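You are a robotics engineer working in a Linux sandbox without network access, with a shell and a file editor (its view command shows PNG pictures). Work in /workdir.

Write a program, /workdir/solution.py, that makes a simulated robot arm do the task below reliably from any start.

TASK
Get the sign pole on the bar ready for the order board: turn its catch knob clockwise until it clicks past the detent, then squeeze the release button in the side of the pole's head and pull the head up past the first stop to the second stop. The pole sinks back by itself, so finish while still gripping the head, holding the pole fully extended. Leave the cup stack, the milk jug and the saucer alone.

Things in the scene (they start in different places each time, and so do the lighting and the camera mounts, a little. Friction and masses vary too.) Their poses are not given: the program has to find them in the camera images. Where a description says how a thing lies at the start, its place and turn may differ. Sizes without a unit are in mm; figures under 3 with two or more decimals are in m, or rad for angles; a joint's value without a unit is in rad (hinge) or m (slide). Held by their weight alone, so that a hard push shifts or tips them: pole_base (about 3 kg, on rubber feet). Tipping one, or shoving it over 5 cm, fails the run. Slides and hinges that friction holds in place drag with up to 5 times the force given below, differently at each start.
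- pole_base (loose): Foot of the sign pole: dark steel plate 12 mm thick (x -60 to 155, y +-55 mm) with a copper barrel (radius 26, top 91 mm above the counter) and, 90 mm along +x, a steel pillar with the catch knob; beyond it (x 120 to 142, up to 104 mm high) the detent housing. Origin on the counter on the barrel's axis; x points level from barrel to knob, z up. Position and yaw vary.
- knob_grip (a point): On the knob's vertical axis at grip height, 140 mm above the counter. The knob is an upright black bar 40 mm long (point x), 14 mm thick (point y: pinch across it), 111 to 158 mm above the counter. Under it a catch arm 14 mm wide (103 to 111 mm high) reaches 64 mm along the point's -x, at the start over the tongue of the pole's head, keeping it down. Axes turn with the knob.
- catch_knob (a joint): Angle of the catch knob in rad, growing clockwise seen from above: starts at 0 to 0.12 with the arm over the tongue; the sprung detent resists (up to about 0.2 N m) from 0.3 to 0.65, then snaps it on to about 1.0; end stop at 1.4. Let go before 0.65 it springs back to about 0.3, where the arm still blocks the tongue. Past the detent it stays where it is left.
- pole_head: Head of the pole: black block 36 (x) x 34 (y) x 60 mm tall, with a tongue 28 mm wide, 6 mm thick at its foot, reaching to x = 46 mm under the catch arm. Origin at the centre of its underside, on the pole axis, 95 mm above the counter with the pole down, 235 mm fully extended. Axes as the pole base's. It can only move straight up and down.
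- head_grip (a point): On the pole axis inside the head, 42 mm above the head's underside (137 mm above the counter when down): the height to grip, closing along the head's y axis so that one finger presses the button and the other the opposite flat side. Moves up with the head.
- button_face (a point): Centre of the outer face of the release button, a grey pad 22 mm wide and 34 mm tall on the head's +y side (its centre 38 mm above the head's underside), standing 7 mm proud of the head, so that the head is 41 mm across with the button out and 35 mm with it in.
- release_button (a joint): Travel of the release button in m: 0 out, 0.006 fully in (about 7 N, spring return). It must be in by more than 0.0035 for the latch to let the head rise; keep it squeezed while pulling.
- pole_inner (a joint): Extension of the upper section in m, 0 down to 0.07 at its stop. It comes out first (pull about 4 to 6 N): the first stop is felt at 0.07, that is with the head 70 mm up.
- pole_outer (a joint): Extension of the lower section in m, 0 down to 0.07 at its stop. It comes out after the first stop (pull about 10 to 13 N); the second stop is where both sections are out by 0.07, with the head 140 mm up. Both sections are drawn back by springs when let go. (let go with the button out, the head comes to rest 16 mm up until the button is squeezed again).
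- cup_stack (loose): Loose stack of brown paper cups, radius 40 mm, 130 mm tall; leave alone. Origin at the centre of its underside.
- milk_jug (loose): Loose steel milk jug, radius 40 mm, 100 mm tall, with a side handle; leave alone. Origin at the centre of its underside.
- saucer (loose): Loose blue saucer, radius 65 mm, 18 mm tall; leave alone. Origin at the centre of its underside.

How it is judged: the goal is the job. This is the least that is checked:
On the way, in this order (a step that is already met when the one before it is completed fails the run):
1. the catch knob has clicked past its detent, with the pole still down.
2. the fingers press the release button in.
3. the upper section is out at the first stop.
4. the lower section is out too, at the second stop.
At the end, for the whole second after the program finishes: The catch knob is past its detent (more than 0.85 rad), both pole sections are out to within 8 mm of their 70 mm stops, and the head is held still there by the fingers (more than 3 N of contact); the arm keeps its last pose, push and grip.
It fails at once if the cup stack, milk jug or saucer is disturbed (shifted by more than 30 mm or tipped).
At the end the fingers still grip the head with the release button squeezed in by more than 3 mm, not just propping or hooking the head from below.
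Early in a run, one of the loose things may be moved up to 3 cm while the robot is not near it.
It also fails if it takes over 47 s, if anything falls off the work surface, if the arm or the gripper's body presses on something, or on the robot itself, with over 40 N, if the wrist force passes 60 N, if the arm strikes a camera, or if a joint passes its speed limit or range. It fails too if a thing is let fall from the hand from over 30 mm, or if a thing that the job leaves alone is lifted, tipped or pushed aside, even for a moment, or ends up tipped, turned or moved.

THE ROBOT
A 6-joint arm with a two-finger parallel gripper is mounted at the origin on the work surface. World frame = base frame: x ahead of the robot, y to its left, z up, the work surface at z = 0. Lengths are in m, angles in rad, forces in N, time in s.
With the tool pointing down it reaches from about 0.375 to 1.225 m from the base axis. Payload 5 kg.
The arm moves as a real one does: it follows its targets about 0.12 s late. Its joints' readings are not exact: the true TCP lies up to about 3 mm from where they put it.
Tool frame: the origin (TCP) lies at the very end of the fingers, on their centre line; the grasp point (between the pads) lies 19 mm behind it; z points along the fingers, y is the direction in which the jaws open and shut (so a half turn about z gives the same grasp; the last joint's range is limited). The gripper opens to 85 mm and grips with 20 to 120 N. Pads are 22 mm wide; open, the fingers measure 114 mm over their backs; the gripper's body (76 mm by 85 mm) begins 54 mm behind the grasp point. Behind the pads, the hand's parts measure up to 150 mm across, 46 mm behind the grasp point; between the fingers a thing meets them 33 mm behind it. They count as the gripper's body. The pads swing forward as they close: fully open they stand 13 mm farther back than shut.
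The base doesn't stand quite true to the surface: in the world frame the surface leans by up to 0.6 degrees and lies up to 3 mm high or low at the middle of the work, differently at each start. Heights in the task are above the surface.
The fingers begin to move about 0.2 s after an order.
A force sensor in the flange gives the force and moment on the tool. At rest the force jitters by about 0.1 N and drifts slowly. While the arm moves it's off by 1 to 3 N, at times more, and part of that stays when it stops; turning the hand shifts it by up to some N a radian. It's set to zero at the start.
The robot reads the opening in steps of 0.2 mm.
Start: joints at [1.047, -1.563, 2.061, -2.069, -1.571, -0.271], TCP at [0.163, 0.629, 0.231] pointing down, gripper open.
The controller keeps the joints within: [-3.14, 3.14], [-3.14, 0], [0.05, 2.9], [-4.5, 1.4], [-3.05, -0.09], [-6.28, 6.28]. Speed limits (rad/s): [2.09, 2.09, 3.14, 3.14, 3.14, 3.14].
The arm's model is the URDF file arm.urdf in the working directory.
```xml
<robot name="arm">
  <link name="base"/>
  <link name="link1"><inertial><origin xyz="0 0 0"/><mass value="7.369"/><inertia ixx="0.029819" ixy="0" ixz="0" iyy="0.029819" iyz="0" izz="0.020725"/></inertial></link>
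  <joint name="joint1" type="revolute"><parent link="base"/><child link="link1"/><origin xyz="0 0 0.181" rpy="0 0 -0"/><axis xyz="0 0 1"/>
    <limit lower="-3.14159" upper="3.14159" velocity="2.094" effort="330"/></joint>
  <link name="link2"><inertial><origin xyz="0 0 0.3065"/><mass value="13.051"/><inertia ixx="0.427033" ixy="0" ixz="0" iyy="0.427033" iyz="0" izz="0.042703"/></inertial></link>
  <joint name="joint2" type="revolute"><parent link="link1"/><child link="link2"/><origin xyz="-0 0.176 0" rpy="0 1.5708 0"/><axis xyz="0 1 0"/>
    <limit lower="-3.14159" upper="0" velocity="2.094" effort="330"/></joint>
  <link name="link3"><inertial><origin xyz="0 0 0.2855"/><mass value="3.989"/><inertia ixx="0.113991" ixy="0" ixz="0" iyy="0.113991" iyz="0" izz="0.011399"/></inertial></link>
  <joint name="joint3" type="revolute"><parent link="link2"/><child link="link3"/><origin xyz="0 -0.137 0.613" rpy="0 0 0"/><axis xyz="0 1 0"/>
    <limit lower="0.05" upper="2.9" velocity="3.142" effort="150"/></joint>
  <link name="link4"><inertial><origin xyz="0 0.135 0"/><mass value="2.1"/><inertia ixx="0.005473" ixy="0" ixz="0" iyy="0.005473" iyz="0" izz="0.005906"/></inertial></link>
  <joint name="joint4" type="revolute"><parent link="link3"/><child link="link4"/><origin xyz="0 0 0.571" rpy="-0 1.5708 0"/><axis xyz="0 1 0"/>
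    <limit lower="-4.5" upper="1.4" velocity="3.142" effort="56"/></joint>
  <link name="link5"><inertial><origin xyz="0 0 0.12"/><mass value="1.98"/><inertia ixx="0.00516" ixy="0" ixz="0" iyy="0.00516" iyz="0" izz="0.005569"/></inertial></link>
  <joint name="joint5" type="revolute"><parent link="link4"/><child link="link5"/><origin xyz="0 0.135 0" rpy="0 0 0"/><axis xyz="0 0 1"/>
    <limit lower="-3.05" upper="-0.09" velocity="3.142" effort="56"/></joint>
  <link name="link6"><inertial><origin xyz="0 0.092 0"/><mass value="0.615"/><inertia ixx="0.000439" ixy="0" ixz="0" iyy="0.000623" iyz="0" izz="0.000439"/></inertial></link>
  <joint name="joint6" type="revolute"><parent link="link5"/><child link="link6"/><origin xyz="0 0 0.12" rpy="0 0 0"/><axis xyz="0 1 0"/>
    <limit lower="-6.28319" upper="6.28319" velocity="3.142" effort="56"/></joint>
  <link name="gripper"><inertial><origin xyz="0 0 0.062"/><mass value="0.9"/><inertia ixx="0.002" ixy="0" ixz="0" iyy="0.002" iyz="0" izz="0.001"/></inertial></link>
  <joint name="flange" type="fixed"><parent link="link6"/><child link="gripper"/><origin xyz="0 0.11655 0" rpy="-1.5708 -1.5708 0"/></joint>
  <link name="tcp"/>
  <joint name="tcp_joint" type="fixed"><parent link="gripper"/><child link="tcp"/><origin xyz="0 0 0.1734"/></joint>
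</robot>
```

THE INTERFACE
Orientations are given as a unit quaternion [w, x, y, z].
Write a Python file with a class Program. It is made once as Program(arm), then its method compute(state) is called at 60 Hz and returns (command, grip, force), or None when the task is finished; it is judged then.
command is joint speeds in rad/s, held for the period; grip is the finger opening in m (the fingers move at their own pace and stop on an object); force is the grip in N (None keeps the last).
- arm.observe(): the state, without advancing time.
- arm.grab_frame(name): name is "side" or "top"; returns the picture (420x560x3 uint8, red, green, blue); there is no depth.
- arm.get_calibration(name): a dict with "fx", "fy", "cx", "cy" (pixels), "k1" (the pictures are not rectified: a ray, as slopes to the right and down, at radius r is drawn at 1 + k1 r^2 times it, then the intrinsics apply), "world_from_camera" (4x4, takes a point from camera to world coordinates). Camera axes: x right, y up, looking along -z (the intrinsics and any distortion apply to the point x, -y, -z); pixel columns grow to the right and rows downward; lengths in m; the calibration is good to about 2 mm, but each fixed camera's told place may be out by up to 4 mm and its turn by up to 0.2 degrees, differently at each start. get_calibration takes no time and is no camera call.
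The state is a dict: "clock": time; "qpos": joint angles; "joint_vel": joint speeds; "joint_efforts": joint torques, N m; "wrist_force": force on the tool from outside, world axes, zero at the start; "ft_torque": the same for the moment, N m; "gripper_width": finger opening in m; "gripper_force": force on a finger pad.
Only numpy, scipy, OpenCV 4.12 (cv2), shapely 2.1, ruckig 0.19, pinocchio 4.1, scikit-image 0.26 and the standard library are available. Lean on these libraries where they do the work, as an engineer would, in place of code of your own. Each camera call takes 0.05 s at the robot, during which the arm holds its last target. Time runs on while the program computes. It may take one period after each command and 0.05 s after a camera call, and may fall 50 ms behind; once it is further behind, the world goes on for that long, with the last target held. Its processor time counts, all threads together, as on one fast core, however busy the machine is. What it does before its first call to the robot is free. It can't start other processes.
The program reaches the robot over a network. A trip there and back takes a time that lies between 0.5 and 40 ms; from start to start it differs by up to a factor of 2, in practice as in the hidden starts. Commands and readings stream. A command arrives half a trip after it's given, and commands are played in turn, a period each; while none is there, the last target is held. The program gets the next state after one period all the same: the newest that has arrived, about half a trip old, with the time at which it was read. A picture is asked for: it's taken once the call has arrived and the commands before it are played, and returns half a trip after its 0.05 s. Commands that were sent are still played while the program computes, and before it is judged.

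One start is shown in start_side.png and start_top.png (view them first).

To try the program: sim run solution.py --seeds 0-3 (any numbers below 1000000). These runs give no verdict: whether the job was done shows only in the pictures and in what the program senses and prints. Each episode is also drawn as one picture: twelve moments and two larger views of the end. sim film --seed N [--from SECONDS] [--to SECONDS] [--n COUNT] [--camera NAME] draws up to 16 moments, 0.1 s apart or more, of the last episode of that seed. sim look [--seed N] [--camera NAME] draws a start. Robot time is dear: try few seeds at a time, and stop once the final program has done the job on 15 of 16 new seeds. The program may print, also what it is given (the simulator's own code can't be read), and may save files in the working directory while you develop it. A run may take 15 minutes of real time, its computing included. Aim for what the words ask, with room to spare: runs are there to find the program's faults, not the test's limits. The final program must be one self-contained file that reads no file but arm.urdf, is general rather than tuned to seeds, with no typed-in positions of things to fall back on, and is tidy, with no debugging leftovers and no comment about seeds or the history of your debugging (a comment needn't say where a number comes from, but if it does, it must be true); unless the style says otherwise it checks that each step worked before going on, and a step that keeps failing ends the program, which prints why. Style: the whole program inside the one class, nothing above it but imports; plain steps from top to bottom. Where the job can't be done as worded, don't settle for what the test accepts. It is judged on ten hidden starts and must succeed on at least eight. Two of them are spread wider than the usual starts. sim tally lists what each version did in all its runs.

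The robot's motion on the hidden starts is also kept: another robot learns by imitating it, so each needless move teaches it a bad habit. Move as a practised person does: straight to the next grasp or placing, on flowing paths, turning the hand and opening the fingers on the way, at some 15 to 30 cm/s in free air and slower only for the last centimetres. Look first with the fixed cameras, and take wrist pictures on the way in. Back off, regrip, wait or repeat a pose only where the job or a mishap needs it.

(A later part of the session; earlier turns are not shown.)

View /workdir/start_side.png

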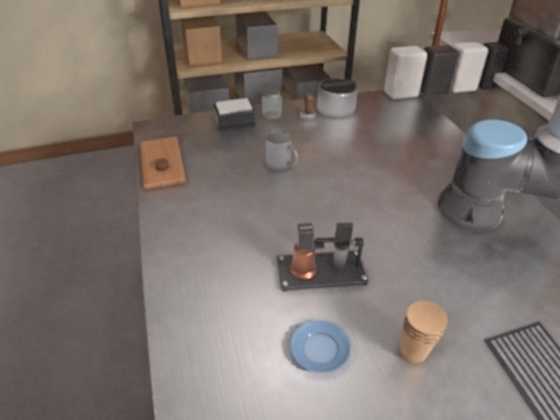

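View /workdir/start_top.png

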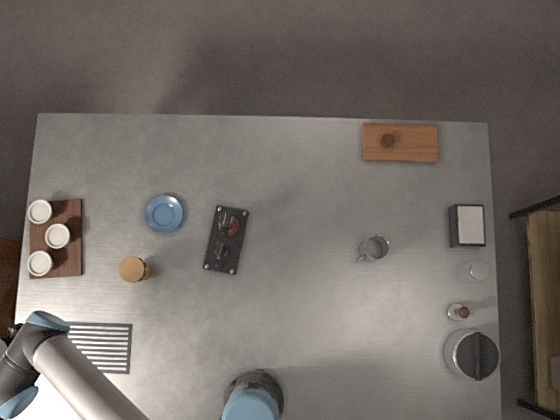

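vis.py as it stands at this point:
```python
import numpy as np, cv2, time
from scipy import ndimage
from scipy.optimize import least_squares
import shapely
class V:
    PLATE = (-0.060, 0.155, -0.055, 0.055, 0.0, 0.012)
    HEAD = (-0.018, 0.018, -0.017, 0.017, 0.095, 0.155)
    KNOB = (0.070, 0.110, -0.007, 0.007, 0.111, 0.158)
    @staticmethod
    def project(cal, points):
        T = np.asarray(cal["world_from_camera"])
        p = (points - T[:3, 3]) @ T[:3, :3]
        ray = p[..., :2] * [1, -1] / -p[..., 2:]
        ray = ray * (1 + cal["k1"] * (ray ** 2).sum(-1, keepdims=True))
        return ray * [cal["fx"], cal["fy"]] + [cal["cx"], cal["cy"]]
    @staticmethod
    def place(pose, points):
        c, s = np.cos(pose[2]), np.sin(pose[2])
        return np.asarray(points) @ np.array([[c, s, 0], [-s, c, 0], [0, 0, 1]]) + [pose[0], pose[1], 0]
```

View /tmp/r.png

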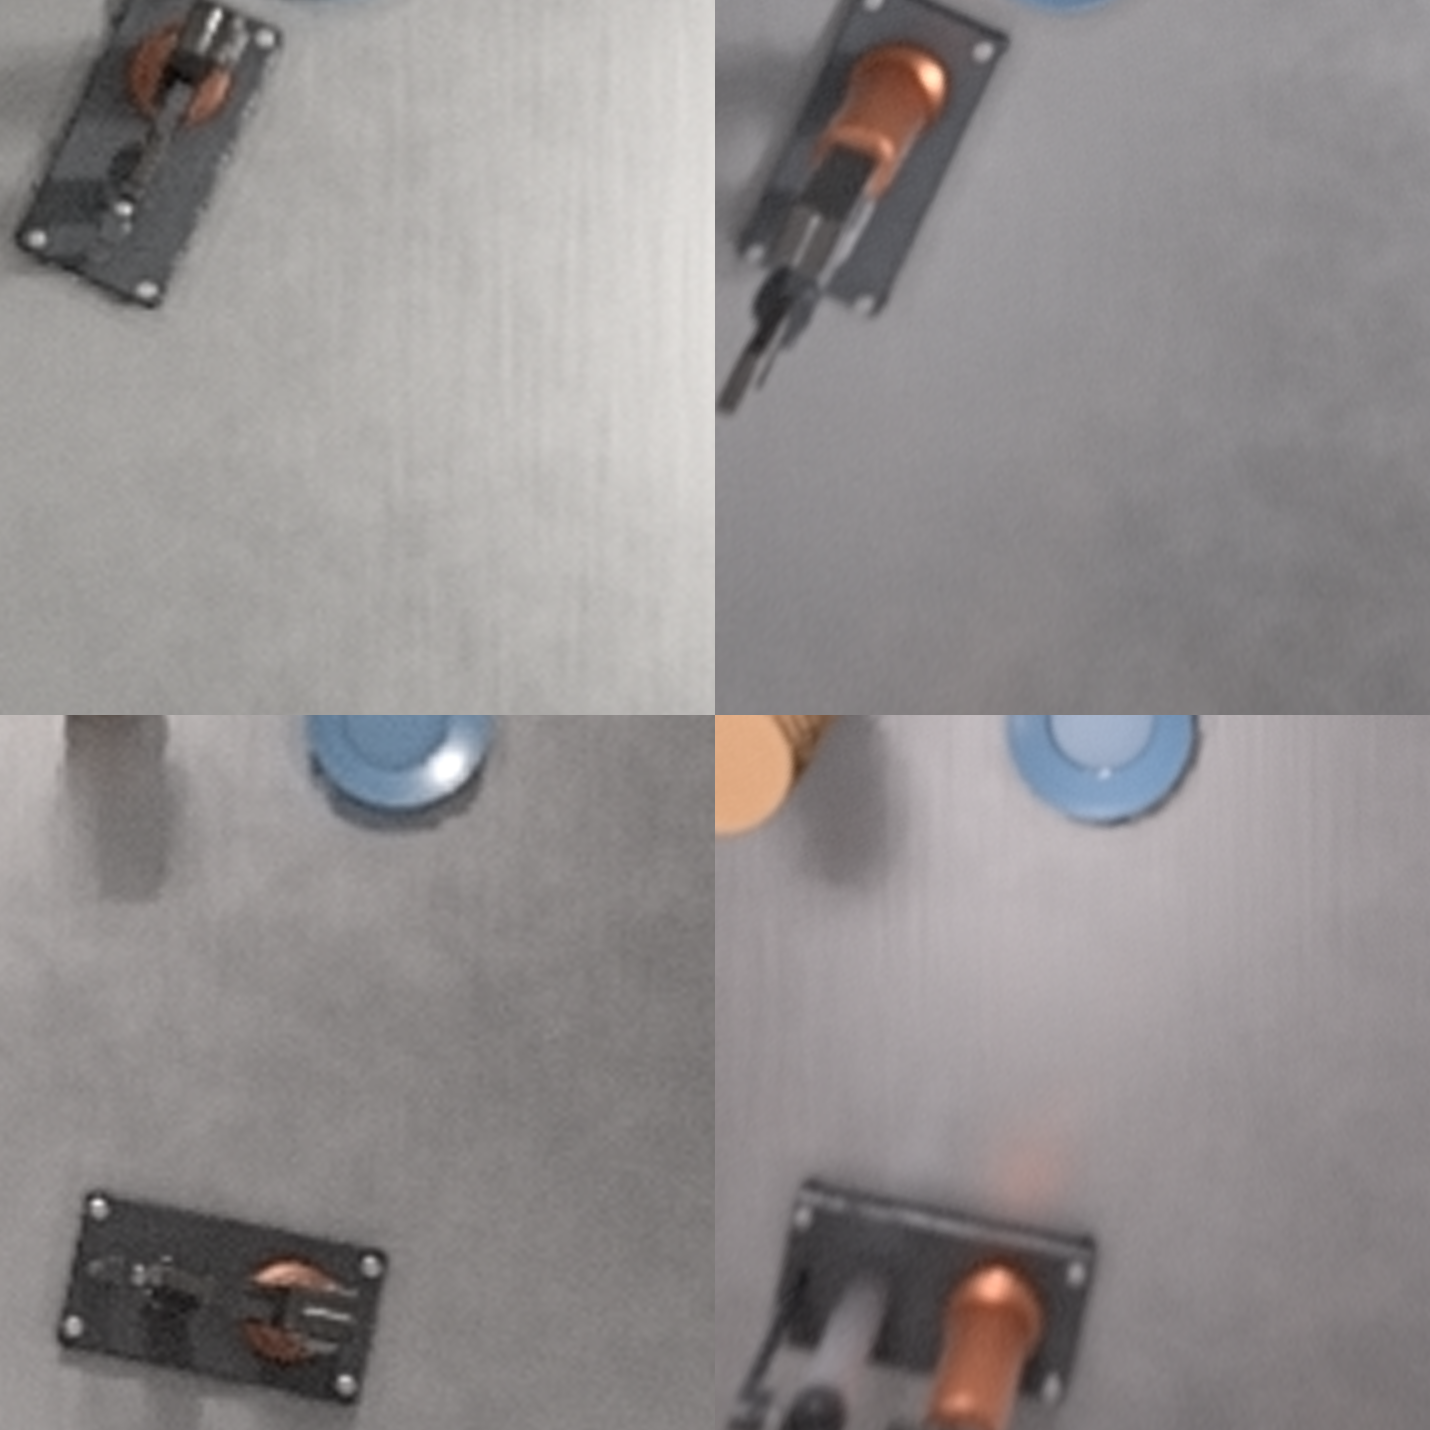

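```bash
cd /workdir; cat >> vis.py <<'E'
    CENTRE = np.array([0.0475, 0.0, 0.012])
    SCREWS = np.array([[x, y, 0.013] for x in (-0.050, 0.145) for y in (-0.0425, 0.0425)])
    CELL = 0.005
    def __init__(self):
        self.yaws = np.radians(np.arange(0, 180, 5))
        self.kernels = [self.plate_kernel(y) for y in self.yaws]
    def plate_kernel(self, yaw):
        x, y = np.mgrid[-28:29, -28:29] * self.CELL
        along, across = x*np.cos(yaw) + y*np.sin(yaw), y*np.cos(yaw) - x*np.sin(yaw)
        outside = np.maximum(abs(along) - 0.1075, abs(across) - 0.055)
        rim, ring = (outside < 0) & (outside > -0.018), (outside > 0) & (outside < 0.018)
        return (ring / ring.sum() - rim / rim.sum()).astype(np.float32)
    def sample(self, image, cal, points):
        uv = self.project(cal, points).astype(np.float32)
        return cv2.remap(image, uv, None, cv2.INTER_LINEAR, borderMode=cv2.BORDER_REPLICATE).astype(np.float32)
    def copper(self, image, cal, pose):
        a, z = np.meshgrid(np.linspace(0, 2*np.pi, 16, endpoint=False), [0.02, 0.04, 0.06])
        barrel = self.place(pose, np.dstack([0.026*np.cos(a), 0.026*np.sin(a), z]))
        rgb = self.sample(image, cal, barrel)
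        return np.mean((rgb[..., 0] - rgb[..., 1]) / (rgb[..., 0] + rgb[..., 1] + 1))
    def candidates(self, image, cal, low, high, count):
        x, y = np.mgrid[low[0]-0.14:high[0]+0.14:self.CELL, low[1]-0.14:high[1]+0.14:self.CELL]
        flat = np.log(self.sample(image, cal, np.dstack([x, y, np.full_like(x, 0.009)])).max(2) + 10)
        scores = np.array([cv2.matchTemplate(flat, k, cv2.TM_CCORR) for k in self.kernels])
        best = scores.max(0)
        peaks = np.argwhere(best == ndimage.maximum_filter(best, 15))
        out=[]
        for i, j in sorted(peaks, key=lambda p: -best[tuple(p)])[:count]:
            for yaw in self.yaws[scores[:, i, j].argmax()] + np.array([0, -np.pi]):
                out.append((best[i,j], self.place([x[i+28, j+28], y[i+28, j+28], yaw], -self.CENTRE)[:2].tolist() + [yaw]))
        return out
    def fit(self, image, cal, pose):
        grey = np.log(image.max(2).astype(np.float32) + 10)
        eye = np.asarray(cal["world_from_camera"])[:3, 3]
        corners = np.array([[-0.06, -0.055], [0.155, -0.055], [0.155, 0.055], [-0.06, 0.055]])
        points, normals = [], []
        for a, b in zip(corners, np.roll(corners, -1, 0)):
            length = np.linalg.norm(b - a)
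            normal = np.array([b[1] - a[1], a[0] - b[0], 0]) / length
            facing = self.place([0, 0, pose[2]], normal) @ (eye - self.place(pose, [*a, 0])) > 0
            for s in np.arange(0.01, length - 0.009, 0.005):
                points.append([*(a + (b - a) * s / length), 0.001 if facing else 0.012])
                normals.append(normal)
        points, normals = np.array(points), np.array(normals)
        J = np.c_[normals[:, :2], np.cross(points, normals)[:, 2], np.ones(len(points))]
        pose = np.array(pose, float)
        for reach in (0.016, 0.010, 0.006, 0.006):
            steps = np.arange(-reach - 0.004, reach + 0.004, 0.0005)
            profile = self.sample(grey, cal, self.place(pose, points[:, None] + steps[:, None] * normals[:, None]))
            slope = ndimage.gaussian_filter1d(profile, 3, axis=1, order=1)[:, 8:-8]
            shift, strength = steps[8:-8][slope.argmax(1)], slope.max(1)
            weight = np.clip(strength / np.median(strength), 0, 1)
            x = least_squares(lambda x: weight * (J @ x - shift), np.zeros(4), jac=lambda x: weight[:, None] * J, loss="cauchy", f_scale=reach / 6, x_scale=[1,1,10,1]).x
            pose = np.array([*self.place(pose, [x[0], x[1], 0])[:2], pose[2] + x[2]])
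        self.dbg=(points, x[3], np.median(strength))
        return pose, np.mean((abs(J @ x - shift) < 0.002) & (weight > 0.4))
E
cat > t2.py <<'E'
from vis import *
import pickle,glob
cv2.setNumThreads(1)
v=V()
ds=[pickle.load(open(f,'rb')) for f in sorted(glob.glob('data/snap*'))]
cals={n:ds[1][n][1] for n in ('top','side')}
tiles={'top':[],'side':[]}
for s in range(24):
  for n in ('top','side'):
    im=cv2.imread(f'looks/{n}_{s}.png')[...,::-1].copy(); cal=cals[n]
    t=time.time()
    c=v.candidates(im,cal,(0.25,-0.55),(1.0,0.55),4) if n=='top' else v.candidates(im,cal,pose[:2]-.1,pose[:2]+.1,2)
    t1=time.time()
    cu=[v.copper(im,cal,p) for _,p in c]
    k=np.argmax([sc*(cu[i]-cu[i^1]) for i,(sc,p) in enumerate(c)])
    pose,q=v.fit(im,cal,c[k][1])
    print(s,n,k,np.round([x[0] for x in c[::2]],2),np.round(cu,2),pose.round(3),(pose-c[k][1]).round(3),round(q,2),np.round(v.dbg[1:],4),round(t1-t,3),round(time.time()-t1,3))
    ctr=v.project(cal,v.place(pose,[0.0475,0,.04])); Z=3.2
    M=np.array([[Z,0,175-Z*ctr[0]],[0,Z,175-Z*ctr[1]]])
    z=cv2.warpAffine(im[...,::-1],M,(350,350),flags=cv2.INTER_CUBIC)
    pts=[v.dbg[0],v.SCREWS]+[np.array([[x,y,zz] for x in b[:2] for y in b[2:4] for zz in b[5:]]) for b in (v.HEAD,v.KNOB)]
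    for u in v.project(cal,v.place(pose,np.vstack(pts))):
        cv2.circle(z,tuple(np.round(M@[*u,1]).astype(int)),1,(0,255,0),-1)
    tiles[n].append(z)
for n,ims in tiles.items(): cv2.imwrite(f'/tmp/m_{n}.png',np.vstack([np.hstack(ims[r*6:r*6+6]) for r in range(4)]))
E
python3 t2.py
```

View /tmp/m_top.png

View /tmp/m_side.png

```text
0 top 0 [0.54 0.15 0.15 0.14] [0.1  0.02 0.16 0.17 0.04 0.04 0.01 0.02] [ 0.602 -0.068  2.939] [ 0.001  0.    -0.028] 0.96 [-0.0001  0.0434] 0.039 0.018
0 side 0 [0.32 0.27] [0.22 0.03 0.03 0.03] [ 0.598 -0.068  2.939] [-0.001 -0.006 -0.028] 0.68 [-0.0018  0.0219] 0.02 0.015
1 top 1 [0.43 0.18 0.17 0.15] [-0.    0.11  0.01  0.01  0.17  0.17  0.01  0.01] [ 0.52   0.278 -1.979] [-0.    -0.     0.028] 0.72 [-0.0011  0.0329] 0.032 0.015
1 side 1 [0.32 0.11] [0.01 0.2  0.01 0.02] [ 0.516  0.263 -1.979] [-0.004 -0.008  0.028] 0.8 [-0.0003  0.03  ] 0.019 0.014
2 top 1 [0.64 0.24 0.23 0.23] [0.01 0.09 0.02 0.09 0.08 0.02 0.01 0.02] [ 0.542  0.064 -3.216] [-0.001 -0.001 -0.074] 0.93 [-0.0024  0.0552] 0.03 0.014
2 side 1 [0.38 0.24] [0.02 0.21 0.03 0.02] [ 0.531  0.065 -3.198] [ 0.001 -0.009 -0.056] 0.69 [-0.0039  0.035 ] 0.02 0.017
3 top 0 [0.56 0.29 0.23 0.16] [0.11 0.01 0.03 0.12 0.03 0.1  0.04 0.08] [ 0.643 -0.156  3.036] [ 0.    -0.001 -0.018] 0.91 [-0.0019  0.047 ] 0.034 0.014
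3 side 1 [0.29 0.28] [0.03 0.22 0.03 0.03] [ 0.643 -0.099 -3.216] [-0.002 -0.013 -0.075] 0.69 [-0.0041  0.0177] 0.019 0.016
4 top 0 [0.52 0.25 0.15 0.15] [0.11 0.01 0.03 0.09 0.04 0.07 0.03 0.04] [ 0.625 -0.097  2.485] [ 0.001  0.    -0.046] 0.92 [-0.0015  0.0428] 0.03 0.014
4 side 0 [0.28 0.23] [0.19 0.03 0.04 0.03] [ 0.659 -0.059  2.569] [-0.003 -0.008 -0.048] 0.66 [-0.0036  0.0198] 0.019 0.016
5 top 0 [0.57 0.26 0.23 0.2 ] [0.12 0.02 0.14 0.15 0.03 0.03 0.02 0.05] [0.532 0.19  2.76 ] [ 0.003  0.001 -0.033] 0.85 [-0.0006  0.0459] 0.03 0.014
5 side 0 [0.34 0.32] [0.19 0.03 0.03 0.03] [0.531 0.2   2.81 ] [-0.001 -0.004  0.018] 0.71 [-0.0029  0.0299] 0.018 0.014
6 top 0 [0.51 0.21 0.21 0.18] [0.09 0.04 0.03 0.03 0.03 0.03 0.03 0.03] [ 0.61  -0.038  2.706] [ 0.001 -0.002  0.001] 0.92 [-0.0008  0.0401] 0.029 0.014
6 side 0 [0.49 0.23] [0.21 0.06 0.06 0.22] [ 0.638 -0.009  2.727] [-0.005 -0.001  0.021] 0.69 [-0.005   0.0316] 0.019 0.016
7 top 0 [0.54 0.31 0.21 0.19] [0.13 0.02 0.02 0.01 0.01 0.01 0.01 0.14] [0.485 0.13  2.534] [0.001 0.002 0.003] 0.83 [-0.0001  0.0458] 0.029 0.014
7 side 0 [0.26 0.24] [0.16 0.02 0.02 0.02] [0.476 0.118 2.621] [-0.005 -0.008  0.003] 0.68 [0.0014 0.0266] 0.019 0.015
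8 top 1 [0.66 0.26 0.22 0.21] [0.01 0.1  0.01 0.01 0.12 0.11 0.12 0.11] [ 0.52   0.202 -2.769] [0.    0.001 0.024] 0.82 [-0.0015  0.0525] 0.028 0.014
8 side 1 [0.3  0.07] [ 0.03  0.17  0.03 -0.06] [ 0.506  0.188 -2.7  ] [-0.002  0.     0.005] 0.64 [-0.0032  0.0285] 0.019 0.016
9 top 1 [0.67 0.27 0.26 0.25] [ 0.03  0.12  0.01  0.01  0.01  0.01 -0.03  0.01] [ 0.634  0.081 -2.176] [0.001 0.002 0.005] 0.93 [-0.0021  0.0593] 0.031 0.015
9 side 1 [0.35 0.16] [0.03 0.18 0.02 0.02] [ 0.632  0.081 -2.193] [-0.004 -0.004 -0.012] 0.73 [-0.0029  0.0286] 0.021 0.016
10 top 0 [0.41 0.23 0.13 0.13] [0.1  0.01 0.01 0.02 0.01 0.02 0.17 0.18] [ 0.707 -0.107  3.038] [-0.     0.002 -0.016] 0.91 [-0.0011  0.034 ] 0.029 0.014
10 side 1 [0.16 0.11] [0.02 0.17 0.02 0.02] [ 0.684 -0.096 -3.221] [-0.001 -0.014 -0.079] 0.54 [-0.0024  0.0109] 0.02 0.016
11 top 0 [0.55 0.26 0.18 0.17] [ 0.13  0.02  0.02  0.11  0.01 -0.1   0.1  -0.08] [ 0.523 -0.019  2.477] [0.002 0.001 0.034] 0.93 [-0.0018  0.0473] 0.029 0.014
11 side 0 [0.28 0.16] [0.18 0.03 0.03 0.03] [ 0.546 -0.027  2.541] [-0.002 -0.006  0.01 ] 0.74 [-0.0015  0.021 ] 0.019 0.015
12 top 1 [0.69 0.24 0.22 0.19] [ 0.01  0.12  0.1   0.    0.17  0.18  0.   -0.  ] [ 0.644  0.272 -3.128] [0.001 0.002 0.013] 0.94 [-0.0017  0.0529] 0.028 0.014
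12 side 1 [0.42] [0.   0.19] [ 0.624  0.241 -3.076] [-0.002 -0.001  0.065] 0.64 [-0.0013  0.0436] 0.018 0.015
13 top 0 [0.48 0.22 0.21 0.16] [ 0.06  0.01  0.05 -0.02 -0.   -0.03 -0.   -0.03] [0.665 0.234 3.057] [0.002 0.003 0.003] 0.99 [-0.0014  0.0399] 0.028 0.014
13 side 0 [0.37 0.1 ] [ 0.19  0.02  0.01 -0.01] [0.663 0.25  3.06 ] [0.001 0.001 0.006] 0.69 [-0.0032  0.043 ] 0.018 0.015
14 top 1 [0.59 0.26 0.19 0.19] [ 0.02  0.11  0.02  0.02 -0.02  0.02  0.01 -0.07] [ 0.701 -0.018 -2.747] [ 0.003  0.002 -0.042] 0.92 [-0.0006  0.0497] 0.03 0.014
14 side 1 [0.32 0.26] [0.03 0.21 0.04 0.03] [ 0.683  0.009 -2.707] [-0.002 -0.004 -0.002] 0.69 [-0.0042  0.0237] 0.02 0.016
15 top 0 [0.47 0.16 0.15 0.15] [ 0.05  0.02  0.02  0.11  0.16  0.17  0.01 -0.03] [0.69  0.092 2.92 ] [-0.001  0.005  0.04 ] 0.97 [-0.0013  0.0442] 0.03 0.015
15 side 0 [0.4  0.09] [0.2  0.   0.01 0.01] [0.668 0.111 2.937] [ 0.001 -0.008 -0.03 ] 0.73 [-0.0033  0.0424] 0.019 0.015
16 top 0 [0.62 0.21 0.2  0.2 ] [ 0.1   0.02  0.17  0.19 -0.   -0.01  0.03  0.03] [ 0.498 -0.02   2.952] [ 0.002 -0.001 -0.015] 0.94 [-0.001   0.0541] 0.029 0.014
16 side 1 [0.38 0.32] [0.02 0.22 0.02 0.03] [ 0.516 -0.013 -3.247] [ 0.001 -0.009 -0.105] 0.54 [-0.0017  0.0206] 0.02 0.016
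17 top 1 [0.41 0.19 0.17 0.16] [0.01 0.07 0.04 0.04 0.01 0.02 0.07 0.02] [ 0.61  -0.112 -2.982] [-0.002 -0.001 -0.015] 0.79 [-0.0009  0.032 ] 0.03 0.015
17 side 1 [0.3 0.2] [0.02 0.18 0.03 0.02] [ 0.597 -0.097 -2.913] [0.    0.01  0.228] 0.62 [-0.0003  0.0212] 0.019 0.018
18 top 0 [0.46 0.22 0.21 0.2 ] [ 0.12  0.01  0.14  0.16  0.   -0.    0.    0.13] [0.594 0.116 2.362] [0.    0.004 0.006] 0.84 [-0.0019  0.0353] 0.029 0.014
18 side 0 [0.25 0.09] [0.2  0.01 0.01 0.01] [0.556 0.132 2.405] [-0.009 -0.008 -0.039] 0.69 [-0.0023  0.0253] 0.02 0.017
19 top 0 [0.42 0.21 0.16 0.15] [0.08 0.01 0.01 0.05 0.15 0.17 0.01 0.01] [0.446 0.218 2.799] [0.002 0.004 0.007] 0.95 [-0.0011  0.0338] 0.03 0.015
19 side 0 [0.34 0.25] [0.2  0.01 0.02 0.01] [0.476 0.206 2.827] [ 0.    -0.     0.035] 0.72 [-0.0031  0.0358] 0.019 0.016
20 top 0 [0.56 0.27 0.26 0.21] [0.11 0.01 0.02 0.02 0.01 0.02 0.02 0.02] [0.571 0.008 2.928] [-0.    -0.003 -0.039] 0.88 [-0.0014  0.0471] 0.03 0.015
20 side 0 [0.31 0.24] [0.21 0.01 0.01 0.01] [ 0.57  -0.023  3.018] [0.002 0.007 0.051] 0.73 [0.0002 0.0241] 0.02 0.013
21 top 0 [0.42 0.21 0.14 0.12] [0.09 0.02 0.02 0.02 0.02 0.08 0.16 0.17] [0.594 0.028 2.247] [-0.002 -0.001 -0.021] 0.82 [-0.      0.0339] 0.029 0.014
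21 side 0 [0.28 0.26] [0.21 0.03 0.02 0.02] [0.611 0.03  2.266] [-0.003 -0.006 -0.003] 0.69 [-0.0042  0.0279] 0.021 0.026
22 top 1 [0.53 0.17 0.16 0.16] [ 0.01  0.1   0.03  0.03 -0.1   0.01  0.01  0.01] [ 0.578 -0.111 -2.676] [0.    0.004 0.03 ] 0.83 [-0.0001  0.0428] 0.03 0.015
22 side 1 [0.23 0.18] [0.01 0.16 0.02 0.02] [ 0.588 -0.092 -2.638] [-0.003 -0.006  0.067] 0.68 [-0.0022  0.0164] 0.02 0.015
23 top 0 [0.54 0.25 0.25 0.24] [ 0.11  0.02  0.02  0.03  0.03 -0.03  0.02  0.03] [0.637 0.07  2.968] [ 0.    -0.001  0.001] 0.97 [-0.0012  0.047 ] 0.03 0.015
23 side 1 [0.32 0.25] [0.04 0.23 0.03 0.04] [ 0.627  0.041 -3.225] [-0.003 -0.009 -0.083] 0.76 [0.0001 0.0259] 0.02 0.014
```

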